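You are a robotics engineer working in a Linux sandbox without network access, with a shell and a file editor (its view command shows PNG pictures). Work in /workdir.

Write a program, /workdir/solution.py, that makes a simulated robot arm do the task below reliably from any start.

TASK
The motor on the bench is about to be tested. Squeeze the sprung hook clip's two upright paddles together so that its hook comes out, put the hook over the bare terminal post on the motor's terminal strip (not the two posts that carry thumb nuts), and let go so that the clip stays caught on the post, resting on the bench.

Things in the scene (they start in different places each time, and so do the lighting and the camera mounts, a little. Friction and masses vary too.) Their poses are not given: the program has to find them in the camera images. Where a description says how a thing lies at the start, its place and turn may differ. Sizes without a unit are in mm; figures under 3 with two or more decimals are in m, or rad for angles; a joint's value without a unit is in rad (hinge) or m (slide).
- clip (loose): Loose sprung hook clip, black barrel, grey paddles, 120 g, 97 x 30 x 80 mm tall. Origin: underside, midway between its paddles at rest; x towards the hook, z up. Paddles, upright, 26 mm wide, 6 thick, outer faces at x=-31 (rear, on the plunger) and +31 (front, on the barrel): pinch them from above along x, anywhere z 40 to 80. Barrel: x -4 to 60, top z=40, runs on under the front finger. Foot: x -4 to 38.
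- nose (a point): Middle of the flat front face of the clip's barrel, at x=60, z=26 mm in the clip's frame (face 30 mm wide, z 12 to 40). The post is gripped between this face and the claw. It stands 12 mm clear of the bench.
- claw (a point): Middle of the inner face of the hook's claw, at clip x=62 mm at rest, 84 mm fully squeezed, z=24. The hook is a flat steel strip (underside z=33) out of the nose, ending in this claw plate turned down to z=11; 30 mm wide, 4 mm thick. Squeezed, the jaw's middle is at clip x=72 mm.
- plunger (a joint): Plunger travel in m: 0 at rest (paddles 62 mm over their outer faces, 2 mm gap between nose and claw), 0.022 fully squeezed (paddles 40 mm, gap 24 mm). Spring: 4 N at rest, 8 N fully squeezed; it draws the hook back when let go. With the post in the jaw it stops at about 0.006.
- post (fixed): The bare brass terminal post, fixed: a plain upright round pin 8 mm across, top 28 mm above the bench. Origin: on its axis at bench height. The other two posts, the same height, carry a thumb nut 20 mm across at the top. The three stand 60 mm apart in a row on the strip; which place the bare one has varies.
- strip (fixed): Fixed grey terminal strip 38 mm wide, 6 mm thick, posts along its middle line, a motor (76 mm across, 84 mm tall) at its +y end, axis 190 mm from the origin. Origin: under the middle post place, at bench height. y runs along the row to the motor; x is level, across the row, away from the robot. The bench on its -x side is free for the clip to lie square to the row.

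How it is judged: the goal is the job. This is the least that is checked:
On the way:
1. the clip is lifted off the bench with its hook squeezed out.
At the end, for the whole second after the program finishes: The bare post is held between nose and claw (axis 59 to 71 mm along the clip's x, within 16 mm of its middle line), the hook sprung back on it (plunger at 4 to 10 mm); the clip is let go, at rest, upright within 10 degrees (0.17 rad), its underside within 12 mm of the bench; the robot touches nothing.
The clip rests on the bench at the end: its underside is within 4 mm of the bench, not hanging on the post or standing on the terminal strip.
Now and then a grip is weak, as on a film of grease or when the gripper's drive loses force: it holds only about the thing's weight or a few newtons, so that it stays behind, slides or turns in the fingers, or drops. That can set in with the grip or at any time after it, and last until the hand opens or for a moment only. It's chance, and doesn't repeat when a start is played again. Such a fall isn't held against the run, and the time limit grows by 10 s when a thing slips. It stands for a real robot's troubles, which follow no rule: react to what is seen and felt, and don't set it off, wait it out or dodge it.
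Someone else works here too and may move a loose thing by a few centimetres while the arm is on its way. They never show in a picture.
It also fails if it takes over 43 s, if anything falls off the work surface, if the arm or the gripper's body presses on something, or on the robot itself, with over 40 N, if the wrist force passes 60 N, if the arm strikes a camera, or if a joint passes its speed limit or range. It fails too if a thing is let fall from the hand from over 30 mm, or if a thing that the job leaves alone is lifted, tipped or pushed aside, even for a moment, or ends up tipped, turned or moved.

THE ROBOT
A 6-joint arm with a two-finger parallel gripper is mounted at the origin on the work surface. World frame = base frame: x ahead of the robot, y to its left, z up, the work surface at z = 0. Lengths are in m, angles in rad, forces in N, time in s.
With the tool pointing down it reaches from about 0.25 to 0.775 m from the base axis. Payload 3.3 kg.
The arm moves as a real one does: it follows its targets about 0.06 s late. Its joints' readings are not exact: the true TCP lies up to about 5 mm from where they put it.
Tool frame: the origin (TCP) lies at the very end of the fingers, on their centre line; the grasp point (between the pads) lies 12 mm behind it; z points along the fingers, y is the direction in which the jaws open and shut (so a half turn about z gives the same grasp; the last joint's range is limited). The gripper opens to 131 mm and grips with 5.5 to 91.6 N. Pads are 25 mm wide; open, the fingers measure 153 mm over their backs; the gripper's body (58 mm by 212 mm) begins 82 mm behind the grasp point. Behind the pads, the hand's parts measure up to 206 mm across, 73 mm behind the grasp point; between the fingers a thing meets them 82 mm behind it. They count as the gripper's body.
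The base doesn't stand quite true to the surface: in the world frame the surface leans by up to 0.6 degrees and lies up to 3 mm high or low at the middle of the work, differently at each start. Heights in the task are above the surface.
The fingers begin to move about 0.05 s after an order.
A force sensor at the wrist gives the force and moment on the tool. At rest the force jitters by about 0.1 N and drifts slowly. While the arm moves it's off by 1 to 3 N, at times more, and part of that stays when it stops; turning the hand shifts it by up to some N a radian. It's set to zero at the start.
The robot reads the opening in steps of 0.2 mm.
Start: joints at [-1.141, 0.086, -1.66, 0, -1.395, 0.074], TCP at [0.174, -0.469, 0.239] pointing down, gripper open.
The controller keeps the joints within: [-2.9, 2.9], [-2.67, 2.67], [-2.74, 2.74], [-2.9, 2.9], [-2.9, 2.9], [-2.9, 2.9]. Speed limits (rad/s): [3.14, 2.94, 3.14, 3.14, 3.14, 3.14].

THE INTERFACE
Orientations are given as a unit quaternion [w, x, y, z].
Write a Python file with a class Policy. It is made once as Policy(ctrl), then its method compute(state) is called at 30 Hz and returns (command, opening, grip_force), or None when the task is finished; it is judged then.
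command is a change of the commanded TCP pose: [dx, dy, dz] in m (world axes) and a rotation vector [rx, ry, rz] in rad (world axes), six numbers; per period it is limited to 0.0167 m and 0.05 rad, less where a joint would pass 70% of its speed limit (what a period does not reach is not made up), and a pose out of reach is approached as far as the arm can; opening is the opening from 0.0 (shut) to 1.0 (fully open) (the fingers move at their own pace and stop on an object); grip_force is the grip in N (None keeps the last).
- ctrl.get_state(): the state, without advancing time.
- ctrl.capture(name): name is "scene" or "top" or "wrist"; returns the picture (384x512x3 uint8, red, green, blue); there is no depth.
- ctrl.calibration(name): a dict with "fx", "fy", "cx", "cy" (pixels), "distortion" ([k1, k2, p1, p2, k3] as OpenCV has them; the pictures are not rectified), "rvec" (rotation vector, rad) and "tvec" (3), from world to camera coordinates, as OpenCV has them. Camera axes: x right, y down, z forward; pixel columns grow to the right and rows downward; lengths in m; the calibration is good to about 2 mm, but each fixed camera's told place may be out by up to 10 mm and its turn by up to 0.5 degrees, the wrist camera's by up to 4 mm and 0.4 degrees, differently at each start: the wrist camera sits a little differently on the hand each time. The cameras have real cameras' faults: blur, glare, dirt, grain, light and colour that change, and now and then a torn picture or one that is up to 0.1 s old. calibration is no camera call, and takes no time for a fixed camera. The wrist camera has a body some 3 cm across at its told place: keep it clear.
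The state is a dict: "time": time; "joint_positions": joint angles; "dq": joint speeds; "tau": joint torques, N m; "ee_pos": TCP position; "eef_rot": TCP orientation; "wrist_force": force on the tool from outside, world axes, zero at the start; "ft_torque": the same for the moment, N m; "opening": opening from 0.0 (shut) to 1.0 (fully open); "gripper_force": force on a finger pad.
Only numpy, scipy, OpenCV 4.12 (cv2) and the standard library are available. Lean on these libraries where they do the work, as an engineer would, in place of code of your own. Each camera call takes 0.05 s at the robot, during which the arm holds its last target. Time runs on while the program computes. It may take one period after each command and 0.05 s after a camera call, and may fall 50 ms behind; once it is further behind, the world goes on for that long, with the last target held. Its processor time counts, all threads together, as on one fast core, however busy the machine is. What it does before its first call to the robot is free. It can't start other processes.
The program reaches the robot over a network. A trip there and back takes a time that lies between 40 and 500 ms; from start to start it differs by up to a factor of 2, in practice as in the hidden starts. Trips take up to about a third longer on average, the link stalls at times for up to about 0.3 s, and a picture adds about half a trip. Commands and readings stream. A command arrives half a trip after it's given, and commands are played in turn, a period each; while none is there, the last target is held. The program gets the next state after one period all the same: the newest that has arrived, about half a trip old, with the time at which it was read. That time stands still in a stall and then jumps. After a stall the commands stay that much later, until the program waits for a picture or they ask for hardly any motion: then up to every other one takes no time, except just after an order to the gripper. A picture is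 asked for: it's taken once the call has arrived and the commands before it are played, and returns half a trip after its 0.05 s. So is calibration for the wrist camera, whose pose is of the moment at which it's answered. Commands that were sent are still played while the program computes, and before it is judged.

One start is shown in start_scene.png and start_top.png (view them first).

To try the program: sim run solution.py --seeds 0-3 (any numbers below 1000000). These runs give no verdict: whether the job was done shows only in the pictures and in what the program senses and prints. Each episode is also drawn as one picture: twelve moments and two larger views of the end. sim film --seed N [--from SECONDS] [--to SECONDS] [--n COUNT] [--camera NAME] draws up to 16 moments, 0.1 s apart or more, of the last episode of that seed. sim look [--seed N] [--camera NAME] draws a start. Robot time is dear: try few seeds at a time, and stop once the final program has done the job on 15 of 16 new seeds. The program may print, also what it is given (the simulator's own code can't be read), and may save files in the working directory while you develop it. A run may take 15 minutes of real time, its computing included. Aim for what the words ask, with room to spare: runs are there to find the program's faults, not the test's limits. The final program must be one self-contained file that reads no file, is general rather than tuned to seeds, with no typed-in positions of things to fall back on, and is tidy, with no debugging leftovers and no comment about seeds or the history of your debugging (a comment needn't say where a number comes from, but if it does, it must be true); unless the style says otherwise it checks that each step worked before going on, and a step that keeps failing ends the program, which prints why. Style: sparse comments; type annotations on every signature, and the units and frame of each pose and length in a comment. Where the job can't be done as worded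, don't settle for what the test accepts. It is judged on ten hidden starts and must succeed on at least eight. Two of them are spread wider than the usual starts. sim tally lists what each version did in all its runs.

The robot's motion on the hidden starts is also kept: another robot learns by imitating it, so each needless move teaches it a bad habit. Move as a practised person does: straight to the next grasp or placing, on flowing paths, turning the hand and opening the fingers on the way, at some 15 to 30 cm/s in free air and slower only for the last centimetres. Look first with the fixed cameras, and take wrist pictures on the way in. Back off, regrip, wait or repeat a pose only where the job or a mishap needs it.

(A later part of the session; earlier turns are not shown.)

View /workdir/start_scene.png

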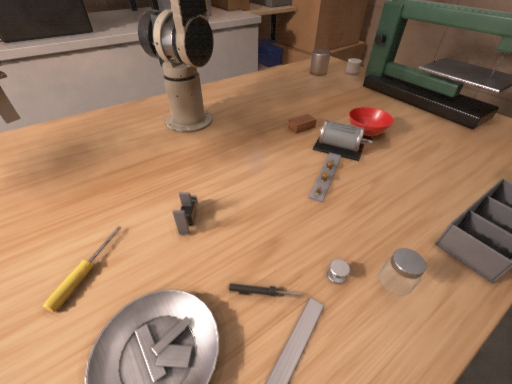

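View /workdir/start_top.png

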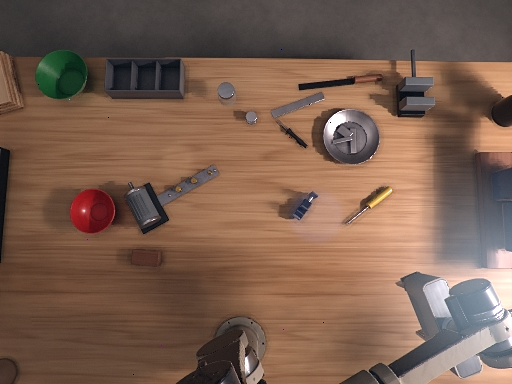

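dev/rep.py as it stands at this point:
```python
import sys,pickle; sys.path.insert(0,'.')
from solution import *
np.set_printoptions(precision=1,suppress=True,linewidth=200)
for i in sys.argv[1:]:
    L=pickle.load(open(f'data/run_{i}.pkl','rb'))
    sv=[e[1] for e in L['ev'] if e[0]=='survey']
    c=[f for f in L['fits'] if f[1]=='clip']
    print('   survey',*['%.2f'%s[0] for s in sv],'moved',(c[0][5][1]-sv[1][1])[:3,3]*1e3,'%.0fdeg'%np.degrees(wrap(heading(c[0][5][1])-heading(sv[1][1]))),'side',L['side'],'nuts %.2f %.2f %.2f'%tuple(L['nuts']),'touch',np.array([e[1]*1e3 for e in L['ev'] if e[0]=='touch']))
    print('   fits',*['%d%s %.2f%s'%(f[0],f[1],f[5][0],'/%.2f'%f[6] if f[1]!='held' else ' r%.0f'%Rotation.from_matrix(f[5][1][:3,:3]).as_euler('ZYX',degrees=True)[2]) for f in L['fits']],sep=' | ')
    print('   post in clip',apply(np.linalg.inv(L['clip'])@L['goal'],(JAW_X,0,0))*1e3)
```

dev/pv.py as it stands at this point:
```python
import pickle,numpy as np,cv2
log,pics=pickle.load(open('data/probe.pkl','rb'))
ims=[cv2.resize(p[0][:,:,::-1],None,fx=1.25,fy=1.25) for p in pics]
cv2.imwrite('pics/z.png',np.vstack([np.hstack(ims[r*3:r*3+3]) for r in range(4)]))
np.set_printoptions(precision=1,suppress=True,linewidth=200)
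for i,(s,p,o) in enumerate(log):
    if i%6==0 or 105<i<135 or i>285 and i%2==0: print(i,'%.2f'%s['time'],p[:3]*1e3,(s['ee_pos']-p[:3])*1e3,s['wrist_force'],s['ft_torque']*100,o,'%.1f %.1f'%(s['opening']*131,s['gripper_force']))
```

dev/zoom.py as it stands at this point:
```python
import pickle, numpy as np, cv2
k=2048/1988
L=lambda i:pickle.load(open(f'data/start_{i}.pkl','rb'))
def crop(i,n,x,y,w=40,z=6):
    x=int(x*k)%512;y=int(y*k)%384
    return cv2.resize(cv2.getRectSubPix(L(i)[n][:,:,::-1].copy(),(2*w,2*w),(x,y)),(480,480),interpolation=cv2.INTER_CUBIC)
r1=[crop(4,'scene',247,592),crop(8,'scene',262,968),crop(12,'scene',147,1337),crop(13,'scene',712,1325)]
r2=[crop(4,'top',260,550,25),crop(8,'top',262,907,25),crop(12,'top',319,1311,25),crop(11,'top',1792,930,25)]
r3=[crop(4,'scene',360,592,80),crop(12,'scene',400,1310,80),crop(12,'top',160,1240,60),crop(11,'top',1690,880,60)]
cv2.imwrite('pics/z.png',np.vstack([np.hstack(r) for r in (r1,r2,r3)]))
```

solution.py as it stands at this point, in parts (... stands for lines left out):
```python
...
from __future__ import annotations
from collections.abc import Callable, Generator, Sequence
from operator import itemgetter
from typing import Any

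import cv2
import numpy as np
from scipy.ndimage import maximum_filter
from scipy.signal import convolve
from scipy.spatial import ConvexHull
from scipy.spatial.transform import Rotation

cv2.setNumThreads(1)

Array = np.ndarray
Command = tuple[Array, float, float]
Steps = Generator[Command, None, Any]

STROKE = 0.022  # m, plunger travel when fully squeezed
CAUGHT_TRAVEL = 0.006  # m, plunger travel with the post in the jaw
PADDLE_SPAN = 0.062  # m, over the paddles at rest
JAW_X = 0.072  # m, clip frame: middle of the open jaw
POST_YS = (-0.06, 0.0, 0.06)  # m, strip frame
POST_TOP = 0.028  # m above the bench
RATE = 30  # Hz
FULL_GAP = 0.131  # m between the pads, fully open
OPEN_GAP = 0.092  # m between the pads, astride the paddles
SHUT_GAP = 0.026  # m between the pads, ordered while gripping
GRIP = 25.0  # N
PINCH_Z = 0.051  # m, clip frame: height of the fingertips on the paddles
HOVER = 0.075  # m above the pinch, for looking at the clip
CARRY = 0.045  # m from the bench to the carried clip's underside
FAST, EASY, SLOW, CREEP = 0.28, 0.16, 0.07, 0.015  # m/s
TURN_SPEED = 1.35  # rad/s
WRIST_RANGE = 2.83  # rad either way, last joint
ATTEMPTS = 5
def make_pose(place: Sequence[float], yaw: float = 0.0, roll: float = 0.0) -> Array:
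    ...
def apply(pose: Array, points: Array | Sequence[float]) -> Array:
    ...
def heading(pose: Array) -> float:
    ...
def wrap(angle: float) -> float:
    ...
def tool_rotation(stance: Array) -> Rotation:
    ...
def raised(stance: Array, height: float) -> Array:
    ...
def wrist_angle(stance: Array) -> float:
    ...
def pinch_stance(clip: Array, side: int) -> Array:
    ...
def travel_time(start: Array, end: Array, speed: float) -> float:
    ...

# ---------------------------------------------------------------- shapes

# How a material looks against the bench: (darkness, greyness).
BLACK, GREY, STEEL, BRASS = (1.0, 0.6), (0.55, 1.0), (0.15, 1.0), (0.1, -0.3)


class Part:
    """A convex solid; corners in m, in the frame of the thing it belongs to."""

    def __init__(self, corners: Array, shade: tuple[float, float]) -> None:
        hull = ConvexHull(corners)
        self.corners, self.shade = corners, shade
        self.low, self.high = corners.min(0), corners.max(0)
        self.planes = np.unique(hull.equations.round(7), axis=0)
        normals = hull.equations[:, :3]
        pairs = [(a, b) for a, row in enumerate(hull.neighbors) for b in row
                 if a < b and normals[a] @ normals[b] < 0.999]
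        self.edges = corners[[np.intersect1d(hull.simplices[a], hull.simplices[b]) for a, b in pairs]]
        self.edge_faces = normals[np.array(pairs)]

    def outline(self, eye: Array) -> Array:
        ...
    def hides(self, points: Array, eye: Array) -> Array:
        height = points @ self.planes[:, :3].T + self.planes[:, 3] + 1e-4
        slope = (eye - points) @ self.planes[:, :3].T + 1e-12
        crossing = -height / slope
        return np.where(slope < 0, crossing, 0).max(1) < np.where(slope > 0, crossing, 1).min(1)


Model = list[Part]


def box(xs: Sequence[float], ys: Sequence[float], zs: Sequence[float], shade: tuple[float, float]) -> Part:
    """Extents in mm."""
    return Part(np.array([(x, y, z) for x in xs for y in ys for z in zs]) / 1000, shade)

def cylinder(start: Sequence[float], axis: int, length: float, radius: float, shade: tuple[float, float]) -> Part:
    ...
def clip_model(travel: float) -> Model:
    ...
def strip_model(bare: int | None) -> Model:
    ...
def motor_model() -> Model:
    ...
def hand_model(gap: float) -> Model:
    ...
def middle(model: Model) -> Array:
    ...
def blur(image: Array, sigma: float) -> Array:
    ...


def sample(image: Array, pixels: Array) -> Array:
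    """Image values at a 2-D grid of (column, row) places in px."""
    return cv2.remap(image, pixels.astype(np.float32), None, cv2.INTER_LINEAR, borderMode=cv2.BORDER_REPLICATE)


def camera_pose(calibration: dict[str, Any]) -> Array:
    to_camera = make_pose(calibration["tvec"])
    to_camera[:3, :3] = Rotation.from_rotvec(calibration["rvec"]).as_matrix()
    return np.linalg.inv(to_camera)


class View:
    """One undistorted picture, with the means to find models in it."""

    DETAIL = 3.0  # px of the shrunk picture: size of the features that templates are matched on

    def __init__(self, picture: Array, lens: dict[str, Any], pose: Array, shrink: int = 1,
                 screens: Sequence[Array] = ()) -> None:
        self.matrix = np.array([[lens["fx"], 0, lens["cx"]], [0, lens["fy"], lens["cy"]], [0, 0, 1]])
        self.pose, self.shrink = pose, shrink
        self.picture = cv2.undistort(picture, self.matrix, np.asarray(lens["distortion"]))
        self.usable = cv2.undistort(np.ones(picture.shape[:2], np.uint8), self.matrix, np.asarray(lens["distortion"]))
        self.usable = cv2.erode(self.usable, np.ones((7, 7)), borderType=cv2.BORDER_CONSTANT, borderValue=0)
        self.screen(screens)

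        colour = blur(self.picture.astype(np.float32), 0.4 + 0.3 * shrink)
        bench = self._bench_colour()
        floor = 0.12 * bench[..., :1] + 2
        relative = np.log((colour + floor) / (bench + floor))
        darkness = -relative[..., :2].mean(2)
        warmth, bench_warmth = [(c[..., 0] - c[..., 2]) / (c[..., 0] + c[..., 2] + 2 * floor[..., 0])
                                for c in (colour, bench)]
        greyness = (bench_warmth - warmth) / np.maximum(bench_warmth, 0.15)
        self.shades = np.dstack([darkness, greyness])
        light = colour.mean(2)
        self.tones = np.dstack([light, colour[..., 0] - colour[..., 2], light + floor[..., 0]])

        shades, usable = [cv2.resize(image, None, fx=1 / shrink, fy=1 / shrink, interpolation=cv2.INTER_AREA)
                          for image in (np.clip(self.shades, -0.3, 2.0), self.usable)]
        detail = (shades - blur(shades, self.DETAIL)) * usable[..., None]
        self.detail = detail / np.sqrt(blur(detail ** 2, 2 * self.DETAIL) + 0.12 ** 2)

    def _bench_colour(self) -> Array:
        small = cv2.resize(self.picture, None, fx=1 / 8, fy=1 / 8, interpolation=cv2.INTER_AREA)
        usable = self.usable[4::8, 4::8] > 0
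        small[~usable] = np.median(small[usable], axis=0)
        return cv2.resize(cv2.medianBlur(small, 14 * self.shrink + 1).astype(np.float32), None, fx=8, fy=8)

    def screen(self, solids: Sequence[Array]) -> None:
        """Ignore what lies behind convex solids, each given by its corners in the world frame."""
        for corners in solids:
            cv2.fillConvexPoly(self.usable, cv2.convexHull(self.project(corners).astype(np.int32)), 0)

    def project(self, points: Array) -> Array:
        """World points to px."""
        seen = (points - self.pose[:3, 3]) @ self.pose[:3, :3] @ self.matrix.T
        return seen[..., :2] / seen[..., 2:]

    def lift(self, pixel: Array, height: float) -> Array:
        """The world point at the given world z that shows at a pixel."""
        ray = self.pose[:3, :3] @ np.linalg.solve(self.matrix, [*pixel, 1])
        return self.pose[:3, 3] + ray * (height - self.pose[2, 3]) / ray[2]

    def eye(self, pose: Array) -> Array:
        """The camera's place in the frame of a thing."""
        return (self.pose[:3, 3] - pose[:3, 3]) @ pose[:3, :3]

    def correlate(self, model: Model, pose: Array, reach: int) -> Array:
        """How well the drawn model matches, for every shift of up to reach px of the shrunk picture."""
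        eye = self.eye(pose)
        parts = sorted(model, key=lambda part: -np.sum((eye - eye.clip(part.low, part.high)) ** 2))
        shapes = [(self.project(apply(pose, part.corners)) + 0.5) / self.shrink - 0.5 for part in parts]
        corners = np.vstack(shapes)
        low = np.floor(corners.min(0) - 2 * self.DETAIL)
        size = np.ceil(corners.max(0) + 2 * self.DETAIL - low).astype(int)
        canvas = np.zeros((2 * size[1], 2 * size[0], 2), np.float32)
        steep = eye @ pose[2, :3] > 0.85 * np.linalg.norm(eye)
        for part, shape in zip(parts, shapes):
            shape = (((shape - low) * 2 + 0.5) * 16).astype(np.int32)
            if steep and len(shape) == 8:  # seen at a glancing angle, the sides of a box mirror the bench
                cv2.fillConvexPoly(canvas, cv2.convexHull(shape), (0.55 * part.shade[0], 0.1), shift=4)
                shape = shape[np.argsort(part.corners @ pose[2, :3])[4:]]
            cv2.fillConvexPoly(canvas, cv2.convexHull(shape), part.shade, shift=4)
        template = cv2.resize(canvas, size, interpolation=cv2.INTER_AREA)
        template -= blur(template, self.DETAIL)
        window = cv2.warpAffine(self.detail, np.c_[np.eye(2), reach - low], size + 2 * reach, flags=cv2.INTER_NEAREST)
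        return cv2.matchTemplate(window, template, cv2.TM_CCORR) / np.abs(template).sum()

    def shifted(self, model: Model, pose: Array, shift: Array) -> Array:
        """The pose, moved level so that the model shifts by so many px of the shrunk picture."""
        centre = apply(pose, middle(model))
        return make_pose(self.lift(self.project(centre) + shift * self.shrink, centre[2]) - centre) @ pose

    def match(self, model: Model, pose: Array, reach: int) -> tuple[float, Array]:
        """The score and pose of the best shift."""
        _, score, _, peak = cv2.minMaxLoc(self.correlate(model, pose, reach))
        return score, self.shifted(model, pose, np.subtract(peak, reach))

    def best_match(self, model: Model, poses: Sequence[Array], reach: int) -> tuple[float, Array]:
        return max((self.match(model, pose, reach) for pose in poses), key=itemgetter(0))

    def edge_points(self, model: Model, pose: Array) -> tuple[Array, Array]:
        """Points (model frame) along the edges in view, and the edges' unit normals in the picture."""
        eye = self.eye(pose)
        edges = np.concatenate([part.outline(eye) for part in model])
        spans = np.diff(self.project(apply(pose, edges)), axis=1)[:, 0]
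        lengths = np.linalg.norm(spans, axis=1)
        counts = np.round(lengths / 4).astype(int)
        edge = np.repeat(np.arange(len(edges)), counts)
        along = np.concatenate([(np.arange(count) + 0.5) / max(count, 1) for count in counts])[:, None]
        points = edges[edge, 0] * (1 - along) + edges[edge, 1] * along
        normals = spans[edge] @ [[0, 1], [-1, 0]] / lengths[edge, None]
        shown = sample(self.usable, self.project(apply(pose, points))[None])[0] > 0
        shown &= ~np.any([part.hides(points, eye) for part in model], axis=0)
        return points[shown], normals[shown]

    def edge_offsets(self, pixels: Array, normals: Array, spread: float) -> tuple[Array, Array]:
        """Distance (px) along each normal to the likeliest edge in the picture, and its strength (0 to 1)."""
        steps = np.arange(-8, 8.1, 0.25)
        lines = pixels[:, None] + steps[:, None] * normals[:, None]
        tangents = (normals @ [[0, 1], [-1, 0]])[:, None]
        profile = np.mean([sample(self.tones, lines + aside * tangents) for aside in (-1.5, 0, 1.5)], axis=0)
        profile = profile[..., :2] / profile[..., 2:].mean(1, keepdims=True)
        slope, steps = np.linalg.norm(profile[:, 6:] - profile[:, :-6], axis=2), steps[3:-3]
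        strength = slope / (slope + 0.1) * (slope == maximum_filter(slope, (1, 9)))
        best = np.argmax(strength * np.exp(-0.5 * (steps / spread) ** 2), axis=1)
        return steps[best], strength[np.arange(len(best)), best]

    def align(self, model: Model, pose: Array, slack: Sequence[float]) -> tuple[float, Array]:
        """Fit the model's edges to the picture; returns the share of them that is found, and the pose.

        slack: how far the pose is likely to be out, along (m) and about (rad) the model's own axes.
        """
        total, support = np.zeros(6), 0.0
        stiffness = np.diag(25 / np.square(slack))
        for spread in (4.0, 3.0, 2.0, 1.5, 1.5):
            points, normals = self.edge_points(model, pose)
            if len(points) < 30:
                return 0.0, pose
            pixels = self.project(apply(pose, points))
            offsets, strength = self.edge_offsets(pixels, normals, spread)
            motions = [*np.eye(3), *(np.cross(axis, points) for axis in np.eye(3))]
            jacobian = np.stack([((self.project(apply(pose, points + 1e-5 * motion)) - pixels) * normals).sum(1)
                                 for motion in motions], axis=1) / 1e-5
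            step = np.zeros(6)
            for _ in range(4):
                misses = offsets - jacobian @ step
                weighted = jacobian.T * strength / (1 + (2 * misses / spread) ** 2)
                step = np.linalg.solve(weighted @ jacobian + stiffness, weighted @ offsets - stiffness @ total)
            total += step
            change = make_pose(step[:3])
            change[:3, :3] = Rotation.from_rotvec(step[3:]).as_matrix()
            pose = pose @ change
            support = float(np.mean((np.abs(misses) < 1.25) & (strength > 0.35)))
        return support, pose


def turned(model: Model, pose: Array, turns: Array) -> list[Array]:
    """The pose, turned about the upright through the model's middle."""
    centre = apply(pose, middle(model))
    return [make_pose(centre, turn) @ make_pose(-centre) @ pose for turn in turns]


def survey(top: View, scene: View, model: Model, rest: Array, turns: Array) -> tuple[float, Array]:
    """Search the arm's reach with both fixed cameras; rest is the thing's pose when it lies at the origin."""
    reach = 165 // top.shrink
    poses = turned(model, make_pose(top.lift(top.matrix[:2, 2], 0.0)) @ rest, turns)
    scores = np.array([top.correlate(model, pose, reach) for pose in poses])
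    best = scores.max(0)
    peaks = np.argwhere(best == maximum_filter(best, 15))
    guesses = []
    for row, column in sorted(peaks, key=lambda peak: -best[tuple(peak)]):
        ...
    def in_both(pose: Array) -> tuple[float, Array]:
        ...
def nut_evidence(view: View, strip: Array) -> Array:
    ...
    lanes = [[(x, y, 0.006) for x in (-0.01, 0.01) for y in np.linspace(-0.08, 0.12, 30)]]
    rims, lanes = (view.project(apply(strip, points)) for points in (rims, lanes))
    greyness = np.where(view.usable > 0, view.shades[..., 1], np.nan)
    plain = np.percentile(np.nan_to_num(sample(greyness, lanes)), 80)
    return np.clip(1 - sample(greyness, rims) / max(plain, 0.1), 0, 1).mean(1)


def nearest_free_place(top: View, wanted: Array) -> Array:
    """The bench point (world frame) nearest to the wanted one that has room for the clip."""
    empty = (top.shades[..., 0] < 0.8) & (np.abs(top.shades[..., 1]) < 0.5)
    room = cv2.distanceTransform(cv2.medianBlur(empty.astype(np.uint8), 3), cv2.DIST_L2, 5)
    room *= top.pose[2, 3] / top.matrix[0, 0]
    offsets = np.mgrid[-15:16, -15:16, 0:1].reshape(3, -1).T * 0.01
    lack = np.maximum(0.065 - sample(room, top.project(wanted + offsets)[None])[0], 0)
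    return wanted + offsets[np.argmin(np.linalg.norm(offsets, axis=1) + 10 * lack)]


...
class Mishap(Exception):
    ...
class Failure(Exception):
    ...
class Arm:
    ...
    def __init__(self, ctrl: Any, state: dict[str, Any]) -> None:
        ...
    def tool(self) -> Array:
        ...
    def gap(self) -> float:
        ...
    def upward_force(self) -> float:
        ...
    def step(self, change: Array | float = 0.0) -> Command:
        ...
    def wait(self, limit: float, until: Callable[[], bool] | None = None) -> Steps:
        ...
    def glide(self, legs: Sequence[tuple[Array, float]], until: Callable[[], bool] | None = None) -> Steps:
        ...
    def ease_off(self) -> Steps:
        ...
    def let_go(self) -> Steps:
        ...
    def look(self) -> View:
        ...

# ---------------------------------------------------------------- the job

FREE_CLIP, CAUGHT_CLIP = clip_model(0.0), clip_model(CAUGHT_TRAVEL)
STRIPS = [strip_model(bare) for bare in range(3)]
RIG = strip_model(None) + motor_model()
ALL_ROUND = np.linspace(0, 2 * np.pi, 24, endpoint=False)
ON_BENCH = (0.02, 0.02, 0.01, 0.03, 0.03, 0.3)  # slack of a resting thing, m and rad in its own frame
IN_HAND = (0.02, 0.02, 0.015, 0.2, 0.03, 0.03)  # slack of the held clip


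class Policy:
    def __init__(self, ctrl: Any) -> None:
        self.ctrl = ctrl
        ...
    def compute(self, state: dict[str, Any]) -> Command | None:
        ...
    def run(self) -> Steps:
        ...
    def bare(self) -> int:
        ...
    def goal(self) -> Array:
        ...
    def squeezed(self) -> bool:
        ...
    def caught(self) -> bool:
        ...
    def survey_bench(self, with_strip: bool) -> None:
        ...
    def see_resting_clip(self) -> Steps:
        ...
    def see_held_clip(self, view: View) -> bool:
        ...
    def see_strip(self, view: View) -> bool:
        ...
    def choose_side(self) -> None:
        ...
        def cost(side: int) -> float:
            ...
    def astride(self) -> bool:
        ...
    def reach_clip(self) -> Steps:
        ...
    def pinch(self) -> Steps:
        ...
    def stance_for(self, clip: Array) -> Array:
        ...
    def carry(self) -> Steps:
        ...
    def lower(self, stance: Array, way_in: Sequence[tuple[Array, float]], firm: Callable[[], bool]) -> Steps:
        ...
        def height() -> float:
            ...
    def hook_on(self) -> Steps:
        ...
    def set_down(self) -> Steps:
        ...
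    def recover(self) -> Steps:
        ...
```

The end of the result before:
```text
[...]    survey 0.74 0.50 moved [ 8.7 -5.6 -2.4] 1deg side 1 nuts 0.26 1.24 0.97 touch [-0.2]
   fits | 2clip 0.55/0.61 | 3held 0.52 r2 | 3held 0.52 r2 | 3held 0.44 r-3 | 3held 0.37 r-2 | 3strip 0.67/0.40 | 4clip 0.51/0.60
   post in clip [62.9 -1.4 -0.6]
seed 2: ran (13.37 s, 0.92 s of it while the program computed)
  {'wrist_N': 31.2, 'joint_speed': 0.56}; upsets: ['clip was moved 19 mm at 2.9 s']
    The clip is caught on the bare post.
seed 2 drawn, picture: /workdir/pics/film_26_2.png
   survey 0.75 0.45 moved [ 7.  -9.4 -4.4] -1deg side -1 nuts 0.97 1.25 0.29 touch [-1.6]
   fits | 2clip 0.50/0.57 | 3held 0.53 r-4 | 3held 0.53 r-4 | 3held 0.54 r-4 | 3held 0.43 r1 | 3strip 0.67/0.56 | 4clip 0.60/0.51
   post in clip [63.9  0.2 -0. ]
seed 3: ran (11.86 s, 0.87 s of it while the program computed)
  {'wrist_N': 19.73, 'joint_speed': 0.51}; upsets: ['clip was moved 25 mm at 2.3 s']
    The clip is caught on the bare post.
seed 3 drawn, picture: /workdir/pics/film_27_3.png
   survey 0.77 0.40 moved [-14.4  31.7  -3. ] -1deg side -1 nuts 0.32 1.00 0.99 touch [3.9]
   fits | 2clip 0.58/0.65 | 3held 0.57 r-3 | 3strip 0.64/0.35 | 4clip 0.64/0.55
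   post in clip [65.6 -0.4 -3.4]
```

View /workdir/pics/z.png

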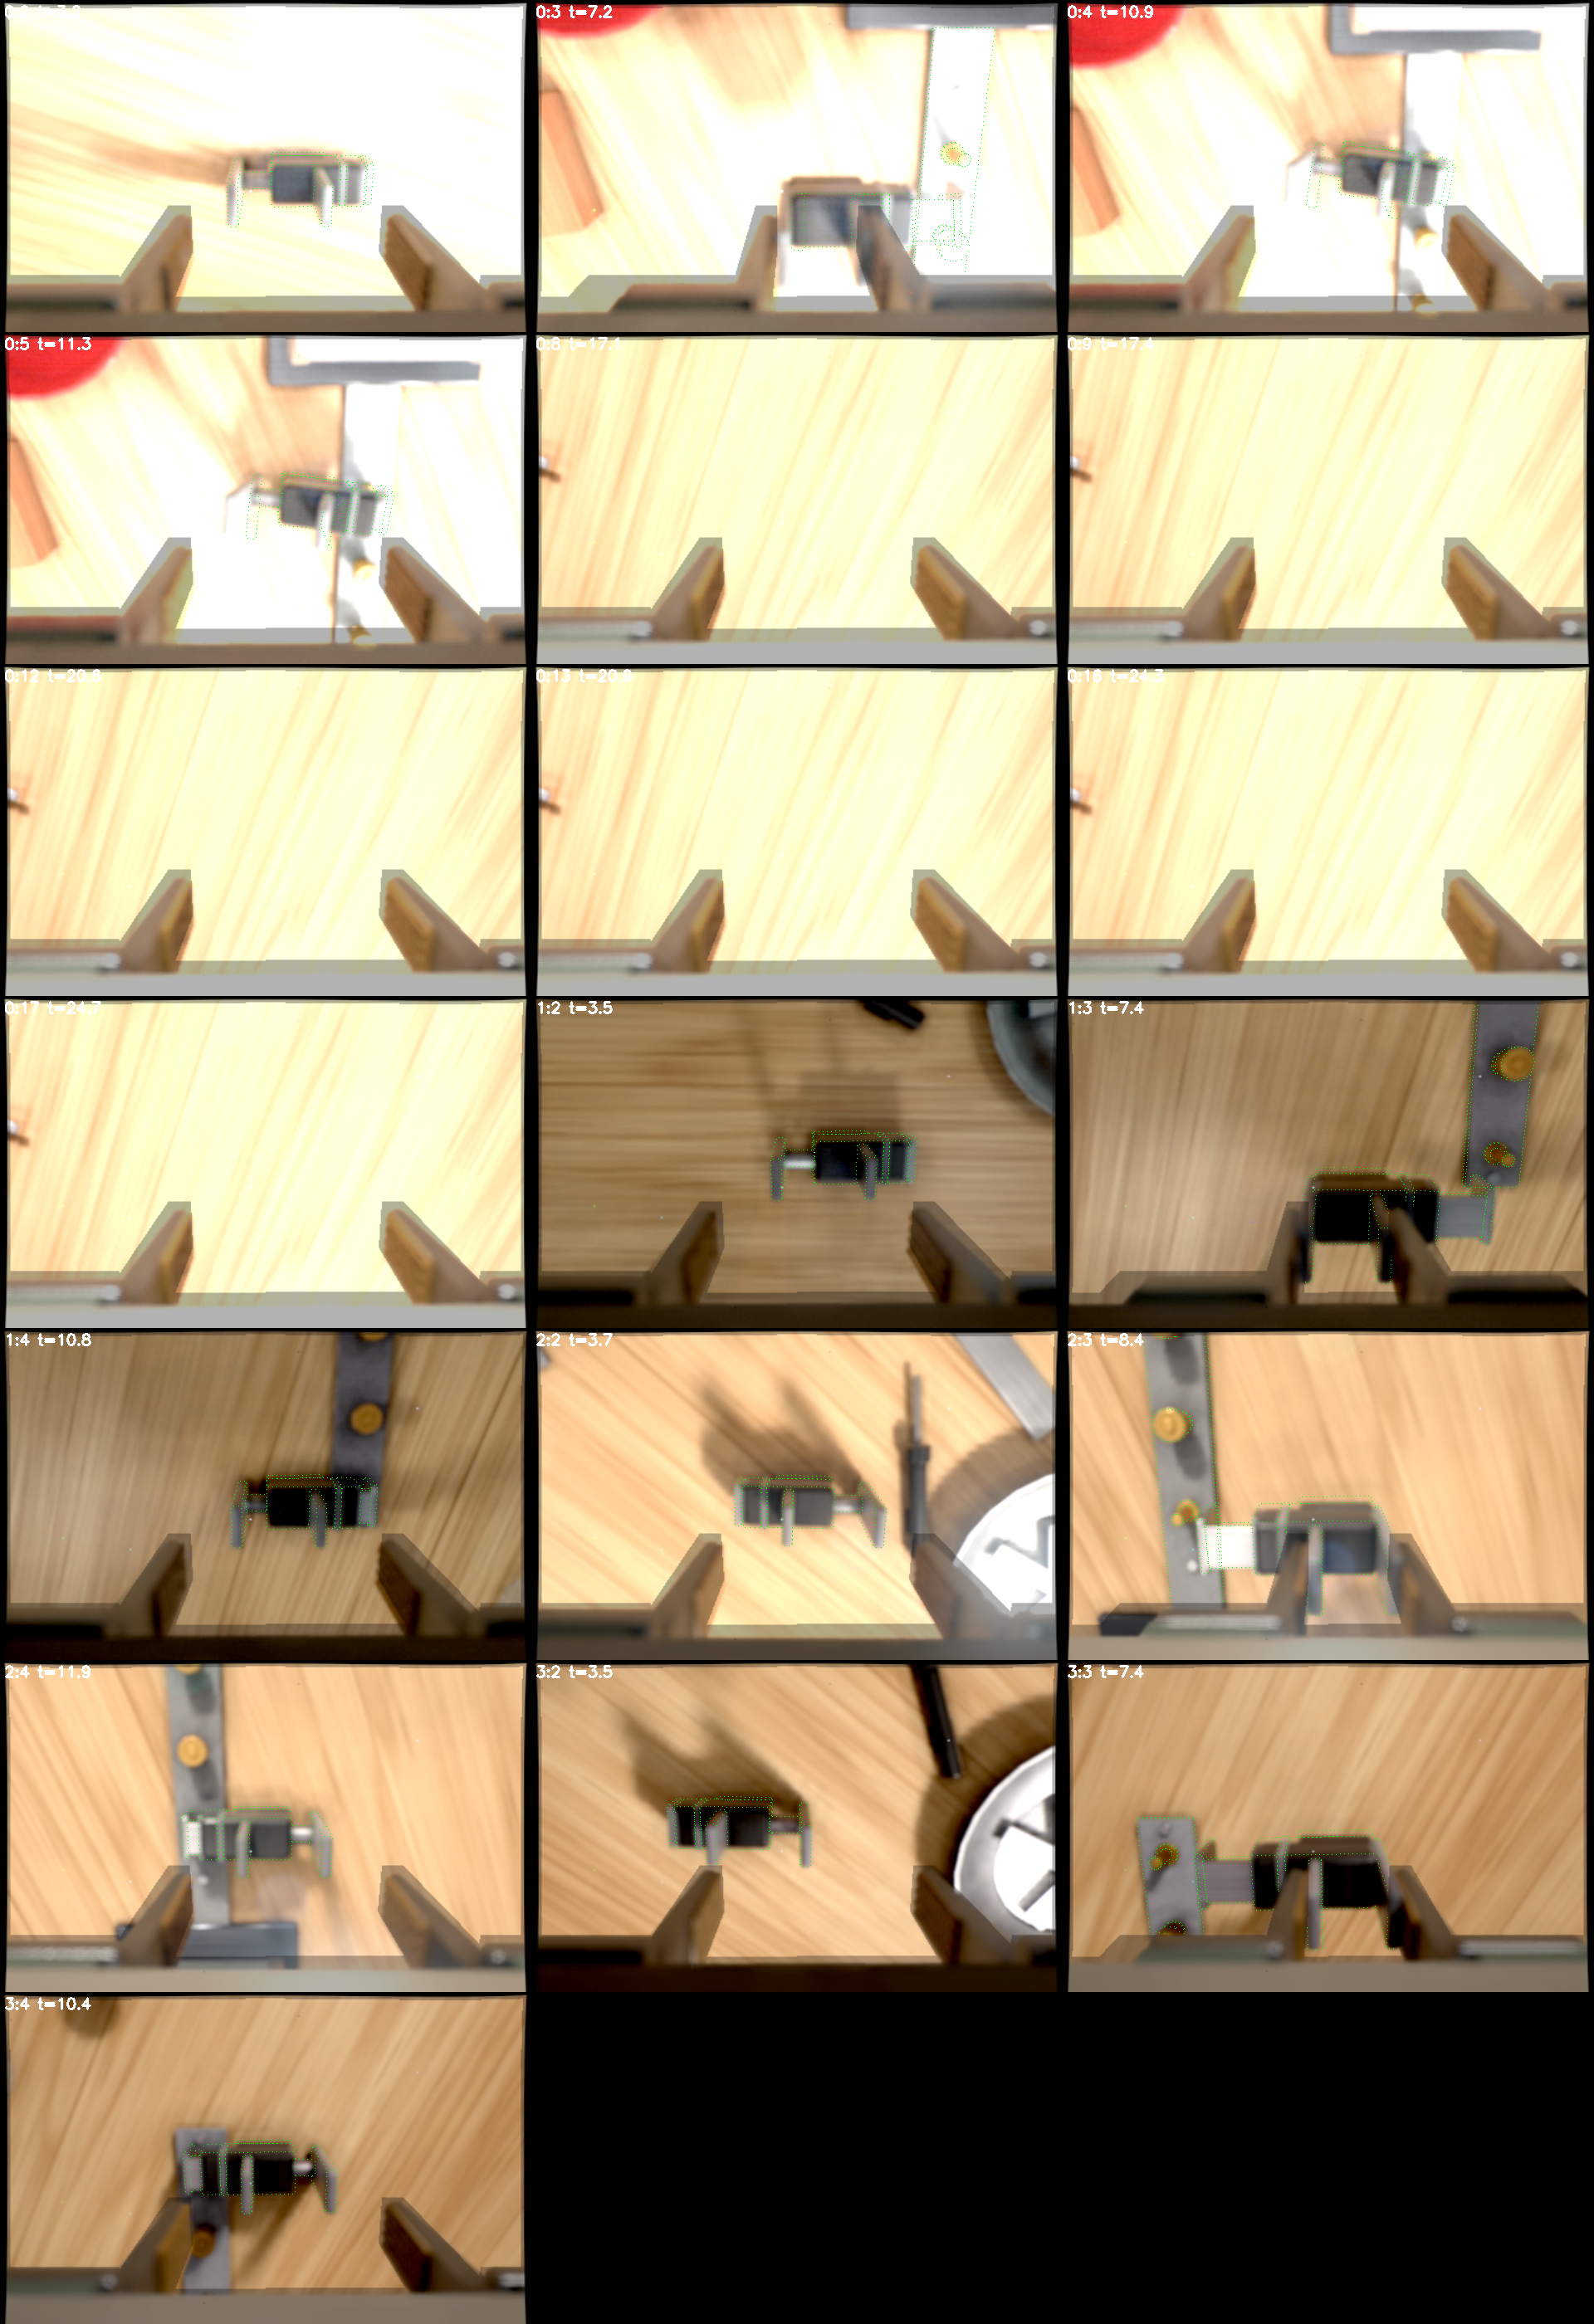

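```bash
cd /workdir; cp solution.py dev/v1.py; python3 - <<'E'
s=open('solution.py').read()
def rep(a,b):
    global s
    assert s.count(a)==1,a
    s=s.replace(a,b)
def cut(a,b,new):
    global s
    i=s.index(a);j=s.index(b,i);s=s[:i]+new+s[j:]
cut('class Part:','Model = list','''class Part:
    """A convex solid; corners in m, in the frame of the thing it belongs to."""

    def __init__(self, corners: Array, shade: tuple[float, float]) -> None:
        self.corners, self.shade = corners, shade
        self.low, self.high = corners.min(0), corners.max(0)


''')
rep('from scipy.spatial import ConvexHull\n','')
cut('class View:','def nearest_free_place','''class View:
    """One undistorted picture, in which things are found by drawing their models and correlating."""

    DETAIL = 3.0  # px of the shrunk picture: size of the features that are matched

    def __init__(self, picture: Array, lens: dict[str, Any], pose: Array, screens: Sequence[Array] = ()) -> None:
        self.matrix = np.array([[lens["fx"], 0, lens["cx"]], [0, lens["fy"], lens["cy"]], [0, 0, 1]])
        self.pose = pose
        straight = cv2.undistort(cv2.cvtColor(picture, cv2.COLOR_RGB2RGBA), self.matrix, np.array(lens["distortion"]))
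        self.usable = (straight[..., 3] == 255).astype(np.uint8)
        self.details: dict[float, Array] = {}
        self.screen(screens)

        colour = cv2.cvtColor(straight, cv2.COLOR_RGBA2RGB)
        bench = self.bench_colour(colour)
        colour = blur(colour.astype(np.float32), 0.7)
        floor = 0.15 * bench[..., 0] + 2
        light, bench_light = ((c[..., 0] + c[..., 1]) / 2 + floor for c in (colour, bench))
        warmth, bench_warmth = ((c[..., 0] - c[..., 2]) / (c[..., 0] + c[..., 2] + 2 * floor) for c in (colour, bench))
        darkness = np.log(bench_light / light)
        greyness = (bench_warmth - warmth) / np.maximum(bench_warmth, 0.15)
        self.shades = np.dstack([darkness, greyness])

    def bench_colour(self, colour: Array) -> Array:
        """The median colour over some 0.3 m of bench."""
        small = cv2.resize(colour, None, fx=1 / 8, fy=1 / 8, interpolation=cv2.INTER_AREA)
        usable = self.usable[4::8, 4::8] > 0
        small[~usable] = np.median(small[usable], axis=0)
        size = int(0.3 * self.matrix[0, 0] / self.pose[2, 3] / 8) | 1
        return cv2.resize(cv2.medianBlur(small, size).astype(np.float32), None, fx=8, fy=8)

    def screen(self, solids: Sequence[Array]) -> None:
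        """Ignore what lies behind convex solids, each given by its corners in the world frame."""
        for corners in solids:
            cv2.fillConvexPoly(self.usable, cv2.convexHull(self.project(corners).astype(np.int32)), 0)
        self.details.clear()

    def detail(self, shrink: float) -> Array:
        """The shrunk picture's fine detail, at even contrast."""
        if shrink not in self.details:
            shades, usable = (cv2.resize(image, None, fx=1 / shrink, fy=1 / shrink, interpolation=cv2.INTER_AREA)
                              for image in (self.shades.clip(-0.3, 2.0), self.usable.astype(np.float32)))
            usable = cv2.merge([(usable > 0.99).astype(np.float32)] * 2)
            detail = (shades - blur(shades * usable, self.DETAIL) / (blur(usable, self.DETAIL) + 1e-6)) * usable
            self.details[shrink] = detail / np.sqrt(blur(detail ** 2, 2 * self.DETAIL) + 0.1 ** 2)
        return self.details[shrink]

    def project(self, points: Array) -> Array:
        """World points to px."""
        seen = (points - self.pose[:3, 3]) @ self.pose[:3, :3] @ self.matrix.T
        return seen[..., :2] / seen[..., 2:]

    def lift(self, pixel: Array, height: float) -> Array:
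        """The world point at the given world z that shows at a pixel."""
        ray = self.pose[:3, :3] @ np.linalg.solve(self.matrix, [*pixel, 1])
        return self.pose[:3, 3] + ray * (height - self.pose[2, 3]) / ray[2]

    def correlate(self, model: Model, pose: Array, reach: int, shrink: float) -> Array:
        """How well the drawn model matches, for every shift of up to reach px of the shrunk picture."""
        eye = (self.pose[:3, 3] - pose[:3, 3]) @ pose[:3, :3]  # the camera in the model's frame
        parts = sorted(model, key=lambda part: -np.sum((eye - eye.clip(part.low, part.high)) ** 2))
        shapes = [(self.project(apply(pose, part.corners)) + 0.5) / shrink - 0.5 for part in parts]
        corners = np.vstack(shapes).clip(0, self.detail(shrink).shape[1::-1])
        low = np.floor(corners.min(0) - 2 * self.DETAIL)
        size = np.ceil(corners.max(0) + 2 * self.DETAIL - low).astype(int)

        canvas = np.zeros((3 * size[1], 3 * size[0], 2), np.float32)
        steep = eye @ pose[2, :3] > 0.85 * np.linalg.norm(eye)
        for part, shape in zip(parts, shapes):
            shape = (((shape - low) * 3 + 1) * 16).astype(np.int32)
            if steep and len(shape) == 8:  # seen at a glancing angle, the sides of a box mirror the bench
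                cv2.fillConvexPoly(canvas, cv2.convexHull(shape), (0.55 * part.shade[0], 0.1), shift=4)
                shape = shape[np.argsort(part.corners @ np.round(pose[2, :3]))[4:]]
            cv2.fillConvexPoly(canvas, cv2.convexHull(shape), part.shade, shift=4)
        template = cv2.resize(canvas, size, interpolation=cv2.INTER_AREA)
        template -= blur(template, self.DETAIL)

        window = cv2.warpAffine(self.detail(shrink), np.c_[np.eye(2), reach - low], size + 2 * reach,
                                flags=cv2.INTER_NEAREST)
        return cv2.matchTemplate(window, template, cv2.TM_CCORR) / (np.abs(template).sum() + 1)

    def shifted(self, model: Model, pose: Array, shift: Array) -> Array:
        """The pose, moved level so that the model shifts by so many px."""
        centre = apply(pose, middle(model))
        return make_pose(self.lift(self.project(centre) + shift, centre[2]) - centre) @ pose

    def match(self, model: Model, poses: Sequence[Array], reach: int, shrink: float) -> Match:
        """The best of the poses, at its best shift."""
        scores, pose = max(((self.correlate(model, pose, reach, shrink), pose) for pose in poses),
                           key=lambda entry: summit(entry[0])[0])
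        score, place = summit(scores)
        return score, self.shifted(model, pose, (place - reach) * shrink)

    def refine(self, model: Model, pose: Array, nudges: Sequence[Array]) -> Match:
        """Make each nudge (a small pose in the model's frame) either way, while that clearly helps."""
        score, pose = self.match(model, [pose], 5, FINE)
        for nudge in nudges:
            for change in (nudge, np.linalg.inv(nudge)):
                start = score
                for _ in range(3):
                    found = self.match(model, [pose @ change], 4, FINE)
                    if found[0] < score + 0.004:
                        break
                    score, pose = found
                if score > start:
                    break
        return score, pose


def turned(model: Model, pose: Array, turns: Array) -> list[Array]:
    """The pose, turned about the upright through the model's middle."""
    centre = apply(pose, middle(model))
    return [make_pose(centre, turn) @ make_pose(-centre) @ pose for turn in turns]


def survey(top: View, scene: View, model: Model, rest: Array, turns: Array, shrink: int) -> Match:
    """Search the arm's reach with both fixed cameras; rest is the thing's pose when it lies at the origin."""
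    reach = 165 // shrink
    poses = turned(model, make_pose(top.lift(top.matrix[:2, 2], 0.0)) @ rest, turns)
    scores = np.array([top.correlate(model, pose, reach, shrink) for pose in poses])
    best = scores.max(0)
    peaks = np.argwhere(best == maximum_filter(best, 15))
    guesses = []
    for row, column in sorted(peaks, key=lambda peak: -best[tuple(peak)]):
        shift = (np.array([column, row]) - reach) * shrink
        here = [top.shifted(model, poses[turn], shift) for turn in np.argsort(-scores[:, row, column])[:5]]
        guesses += [pose for pose in here if 0.25 < np.hypot(*pose[:2, 3]) < 0.83]
        if len(guesses) >= 40 // shrink ** 2:
            break

    def in_both(pose: Array) -> Match:
        from_top, pose = top.match(model, [pose], 5, shrink)
        from_side, _ = scene.match(model, [pose], 10, shrink)
        return float(np.sqrt(max(from_top, 0) * max(from_side, 0))), pose

    score, pose = max(map(in_both, guesses), key=itemgetter(0))
    for share in (0.5, 0.25, 0.125):
        nearby = turned(model, pose, (turns[1] - turns[0]) * np.array([-share, share]))
        score, pose = max((score, pose), *map(in_both, nearby), key=itemgetter(0))
    return score, pose


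def brass_areas(view: View, strip: Array) -> Array:
    """How much brass shows at each post, as a share of a 28 mm square about its top."""
    grid = np.mgrid[-13:14:2, -13:14:2, 0:1].reshape(3, -1).T / 1000
    beside = [(x, y, 0.006) for x in (-0.008, 0, 0.008) for y in (-0.03, -0.025, 0.025, 0.03)]
    areas = []
    for y in POST_YS:
        around, plain = (sample(view.shades[..., 1], view.project(apply(strip, np.add(points, (0, y, 0))))[None])
                         for points in (grid + (0, 0, 0.018), beside))
        areas.append(np.mean(around < np.percentile(plain, 75) - 0.9 * np.ptp(np.percentile(around, (5, 95))) / 2))
    return np.array(areas)


''')
rep('def camera_pose','''def summit(scores: Array) -> tuple[float, Array]:
    """The height and (column, row) of the highest peak, between the samples."""
    _, _, _, peak = cv2.minMaxLoc(scores)
    values = cv2.getRectSubPix(scores.astype(np.float32), (3, 3), peak)
    before, centre, after = np.array([values[1], values[:, 1]]).T
    offset = (after - before) / (2 * (2 * centre - before - after) + 1e-9)
    return float(centre[0] + offset @ (after - before) / 4), peak + offset


def camera_pose''')
rep('''Steps = Generator''','''Match = tuple[float, Array]  # score, pose
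Steps = Generator''')
rep('''vision

def blur''','''vision

COARSE, FINE = 4, 2  # how much wrist pictures are shrunk


def blur''')
cut('ON_BENCH =','\n\nclass Policy','''SETTLING = [make_pose((0, 0, 0), 0.03), make_pose((0, 0, 0.003)), make_pose((0, 0, 0), 0.012)]
PAD = make_pose((0, 0, PINCH_Z + 0.012))  # the middle of the pads in the clip frame


def slipped(slide: float, roll: float) -> Array:
    """A slip in the fingers, as a pose in the clip's frame."""
    return make_pose((0, 0, -slide)) @ PAD @ make_pose((0, 0, 0), 0, roll) @ np.linalg.inv(PAD)


def find_resting(view: View, model: Model, guess: Array, turns: Array, reach: int) -> Match:
    _, pose = view.match(model, turned(model, guess, turns), reach, COARSE)
    _, pose = view.match(model, turned(model, pose, (turns[1] - turns[0]) * np.linspace(-0.5, 0.5, 5)), 3, COARSE)
    return view.refine(model, pose, SETTLING)


def find_held(view: View, model: Model, expected: Array) -> Match:
    """The clip in the hand; a slip is believed only if it explains the picture much better."""
    steady = view.match(model, [expected], 7, FINE)
    slips = [expected @ slipped(slide, roll) for slide in (0, 0.01, 0.02) for roll in np.linspace(-0.45, 0.45, 7)]
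    moved = view.refine(model, view.match(model, slips, 4, COARSE)[1], [slipped(0.003, 0), slipped(0, 0.05)])
    return moved if moved[0] > steady[0] + 0.07 else steady
''')
open('solution.py','w').write(s)
E
cat > dev/t3.py <<'E'
import sys,pickle,time; sys.path[:0]=['.','dev']
from solution import *
np.set_printoptions(precision=1,suppress=True,linewidth=220,floatmode='fixed',sign=' ')
rng=np.random.default_rng(0)
def aug(im,k):
    f=im.astype(np.float32);m=np.median(f[:250,:,2])
    if k==1: f=f*max(1,200/m)**1*np.array([.6,.8,1])if m<150 else f
    if k==2: f=cv2.GaussianBlur(f,(0,0),1.5)*.4+rng.normal(0,5,f.shape)
    return f.clip(0,255).astype(np.uint8)
def outline(o,v,m,p,z):
    for pt in m:
        c=pt.corners[pt.corners[:,2]>pt.high[2]-1e-6]
        cv2.polylines(o,[cv2.convexHull((((v.project(apply(p,c))+.5)*z-.5)*16).astype(np.int32))],True,(0,255,0),1,cv2.LINE_AA,4)
if __name__=='__main__':
  T=[]
  for i in sys.argv[1:]:
    L=pickle.load(open(f'data/run_{i}.pkl','rb'));seen=set()
    for f in L['fits']:
        if f[:2] in seen or f[0]>4: continue
        seen.add(f[:2]);n,im,st=L['shots'][f[0]];tool=f[3]@np.linalg.inv(L['mount']);line=f'{i} {f[0]} {f[1]:5}'
        for k in range(3):
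            t=time.process_time()
            v=View(aug(im,k),L['wrist'],f[3],[apply(tool,p.corners) for p in hand_model(st['opening']*.131)])
            m=STRIPS[f[2]] if f[1]=='strip' else clip_model(f[2])
            g=make_pose([*f[4][:2,3],0],heading(f[4]))
            if f[1]=='held':
                side=1 if (np.linalg.inv(tool)@f[4])[1,0]>0 else -1
                g=make_pose(tool[:3,3],heading(tool)-side*np.pi/2)@make_pose((-.011,0,-PINCH_Z));r=find_held(v,m,g);held=[apply(r[1],p.corners) for p in m]
            elif f[1]=='strip': v.screen(held);r=find_resting(v,m,g,np.linspace(-.03,.03,3),9)
            else: r=find_resting(v,m,g,ALL_ROUND,27)
            e=Rotation.from_matrix((np.linalg.inv(g)@r[1])[:3,:3]).as_euler('ZYX',degrees=True)
            line+=' | %.2f %s y%.1f r%.0f'%(r[0],(np.linalg.inv(g)@r[1])[:3,3]*1e3,e[0],e[2])
            if k==0:
                if f[1]!='strip':
                    o=cv2.resize((255*(cv2.undistort(im,v.matrix,L['wrist']['distortion'])[:,:,::-1]/255.)**.7).astype(np.uint8),None,fx=1.25,fy=1.25);T.append(o)
                outline(o,v,m,r[1],1.25)
        print(line,'%.2fs'%(time.process_time()-t))
  while len(T)%3:T.append(T[0]*0)
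  cv2.imwrite('pics/z.png',np.vstack([np.hstack(T[r:r+3])[60:360] for r in range(0,len(T),3)]))
E
OMP_NUM_THREADS=1 python3 dev/t3.py 0 1 2 3
python3 -c "
import pickle,numpy as np,cv2
for i in range(20):
    im=pickle.load(open(f'data/start_{i}.pkl','rb'))['wrist'][:190].astype(np.float32);print(i,np.median(im,(0,1)),'%.1f'%np.std(im-cv2.GaussianBlur(im,(0,0),1)),end='; ')"
```

View /workdir/pics/z.png

```text
0 2 clip  | 0.38 [ 0.6 -1.9 -9.0] y1.7 r0 | 0.38 [ 0.6 -1.9 -9.0] y1.7 r0 | 0.33 [ 0.4 -0.9 -6.0] y0.7 r0 0.06s
0 3 held  | 0.27 [  6.6 -12.3 -28.9] y0.0 r-3 | 0.27 [  6.6 -12.3 -28.9] y0.0 r-3 | 0.24 [  6.6 -10.8 -29.0] y0.0 r-0 0.05s
0 3 strip | 0.32 [ 0.5  1.8 -0.0] y0.0 r0 | 0.32 [ 0.5  1.8 -0.0] y0.0 r0 | 0.30 [ 0.3  7.2 -0.0] y0.0 r0 0.04s
0 4 clip  | 0.21 [ 3.3 -0.7  0.0] y-0.0 r0 | 0.21 [ 3.3 -0.7  0.0] y-0.0 r0 | 0.20 [ 3.2 -0.6  0.0] y-0.0 r0 0.06s
1 2 clip  | 0.63 [ 1.7 -0.1 -6.0] y-2.4 r0 | 0.60 [ 1.8 -0.6 -9.0] y-2.4 r0 | 0.57 [ 1.6 -0.3 -6.0] y-1.3 r0 0.06s
1 3 held  | 0.43 [-3.3 -0.6  0.0] y-0.0 r0 | 0.42 [  0.6  -5.6 -13.0] y-0.0 r-0 | 0.40 [-3.4 -0.2  0.0] y-0.0 r0 0.04s
1 3 strip | 0.78 [-0.5 -0.5 -3.0] y0.9 r0 | 0.81 [-0.4 -0.4 -3.0] y0.9 r0 | 0.69 [-1.6 -0.4 -0.0] y0.9 r0 0.03s
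1 4 clip  | 0.58 [ 1.2  1.8 -3.0] y-2.7 r0 | 0.56 [ 1.5  0.8 -6.0] y-1.7 r0 | 0.52 [ 1.3  1.6 -3.0] y-2.0 r0 0.06s
2 2 clip  | 0.61 [-0.8  2.7 -9.0] y1.7 r0 | 0.67 [-0.9  2.9 -9.0] y1.7 r0 | 0.55 [-0.8  2.6 -9.0] y1.7 r0 0.06s
2 3 held  | 0.34 [-1.4 -0.6  0.0] y0.0 r0 | 0.38 [-0.9  1.8 -9.9] y-0.0 r-3 | 0.31 [-1.4 -0.6  0.0] y0.0 r0 0.04s
2 3 strip | 0.68 [-1.3 -0.0 -0.0] y1.3 r0 | 0.76 [-1.2  0.1 -0.0] y1.3 r0 | 0.61 [-1.4 -0.0 -0.0] y1.3 r0 0.04s
2 4 clip  | 0.47 [ 0.1  0.8 -3.0] y1.7 r0 | 0.48 [ 0.4 -0.1  0.0] y2.4 r0 | 0.42 [ 0.3  0.3  0.0] y0.0 r0 0.06s
3 2 clip  | 0.66 [ 1.0  1.3 -6.0] y-0.0 r0 | 0.60 [ 1.0  1.4 -6.0] y-0.0 r0 | 0.58 [ 1.0  1.4 -6.0] y-0.0 r0 0.07s
3 3 held  | 0.37 [-0.9  0.7  0.0] y-0.0 r0 | 0.35 [-0.8  0.6  0.0] y-0.0 r0 | 0.36 [-1.0  0.5  0.0] y-0.0 r0 0.05s
3 3 strip | 0.37 [ 1.3 -1.0 -3.0] y-0.9 r0 | 0.42 [ 2.3 -0.4 -6.0] y-0.6 r0 | 0.34 [ 0.2 -1.7 -0.0] y-1.3 r0 0.04s
3 4 clip  | 0.50 [-0.2  0.3 -3.0] y-1.7 r0 | 0.52 [-0.2  0.0 -3.0] y-1.7 r0 | 0.45 [-0.2 -0.6  0.0] y-1.7 r0 0.06s
0 [255. 255. 181.] 1.6; 1 [115.  82.  46.] 1.1; 2 [224. 157.  95.] 1.2; 3 [147. 101.  57.] 1.0; 4 [211. 146.  87.] 1.5; 5 [114.  77.  38.] 0.9; 6 [219. 155. 103.] 1.7; 7 [165. 123.  85.] 1.1; 8 [208. 146.  93.] 1.0; 9 [193. 130.  85.] 1.2; 10 [220. 157.  96.] 1.2; 11 [228. 160.  95.] 1.7; 12 [112.  76.  39.] 0.9; 13 [224. 157.  95.] 1.5; 14 [208. 154. 101.] 1.3; 15 [239. 185. 142.] 1.2; 16 [211. 157. 101.] 1.4; 17 [131.  77.  25.] 0.9; 18 [115.  82.  44.] 1.1; 19 [104.  68.  31.] 1.2;
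```

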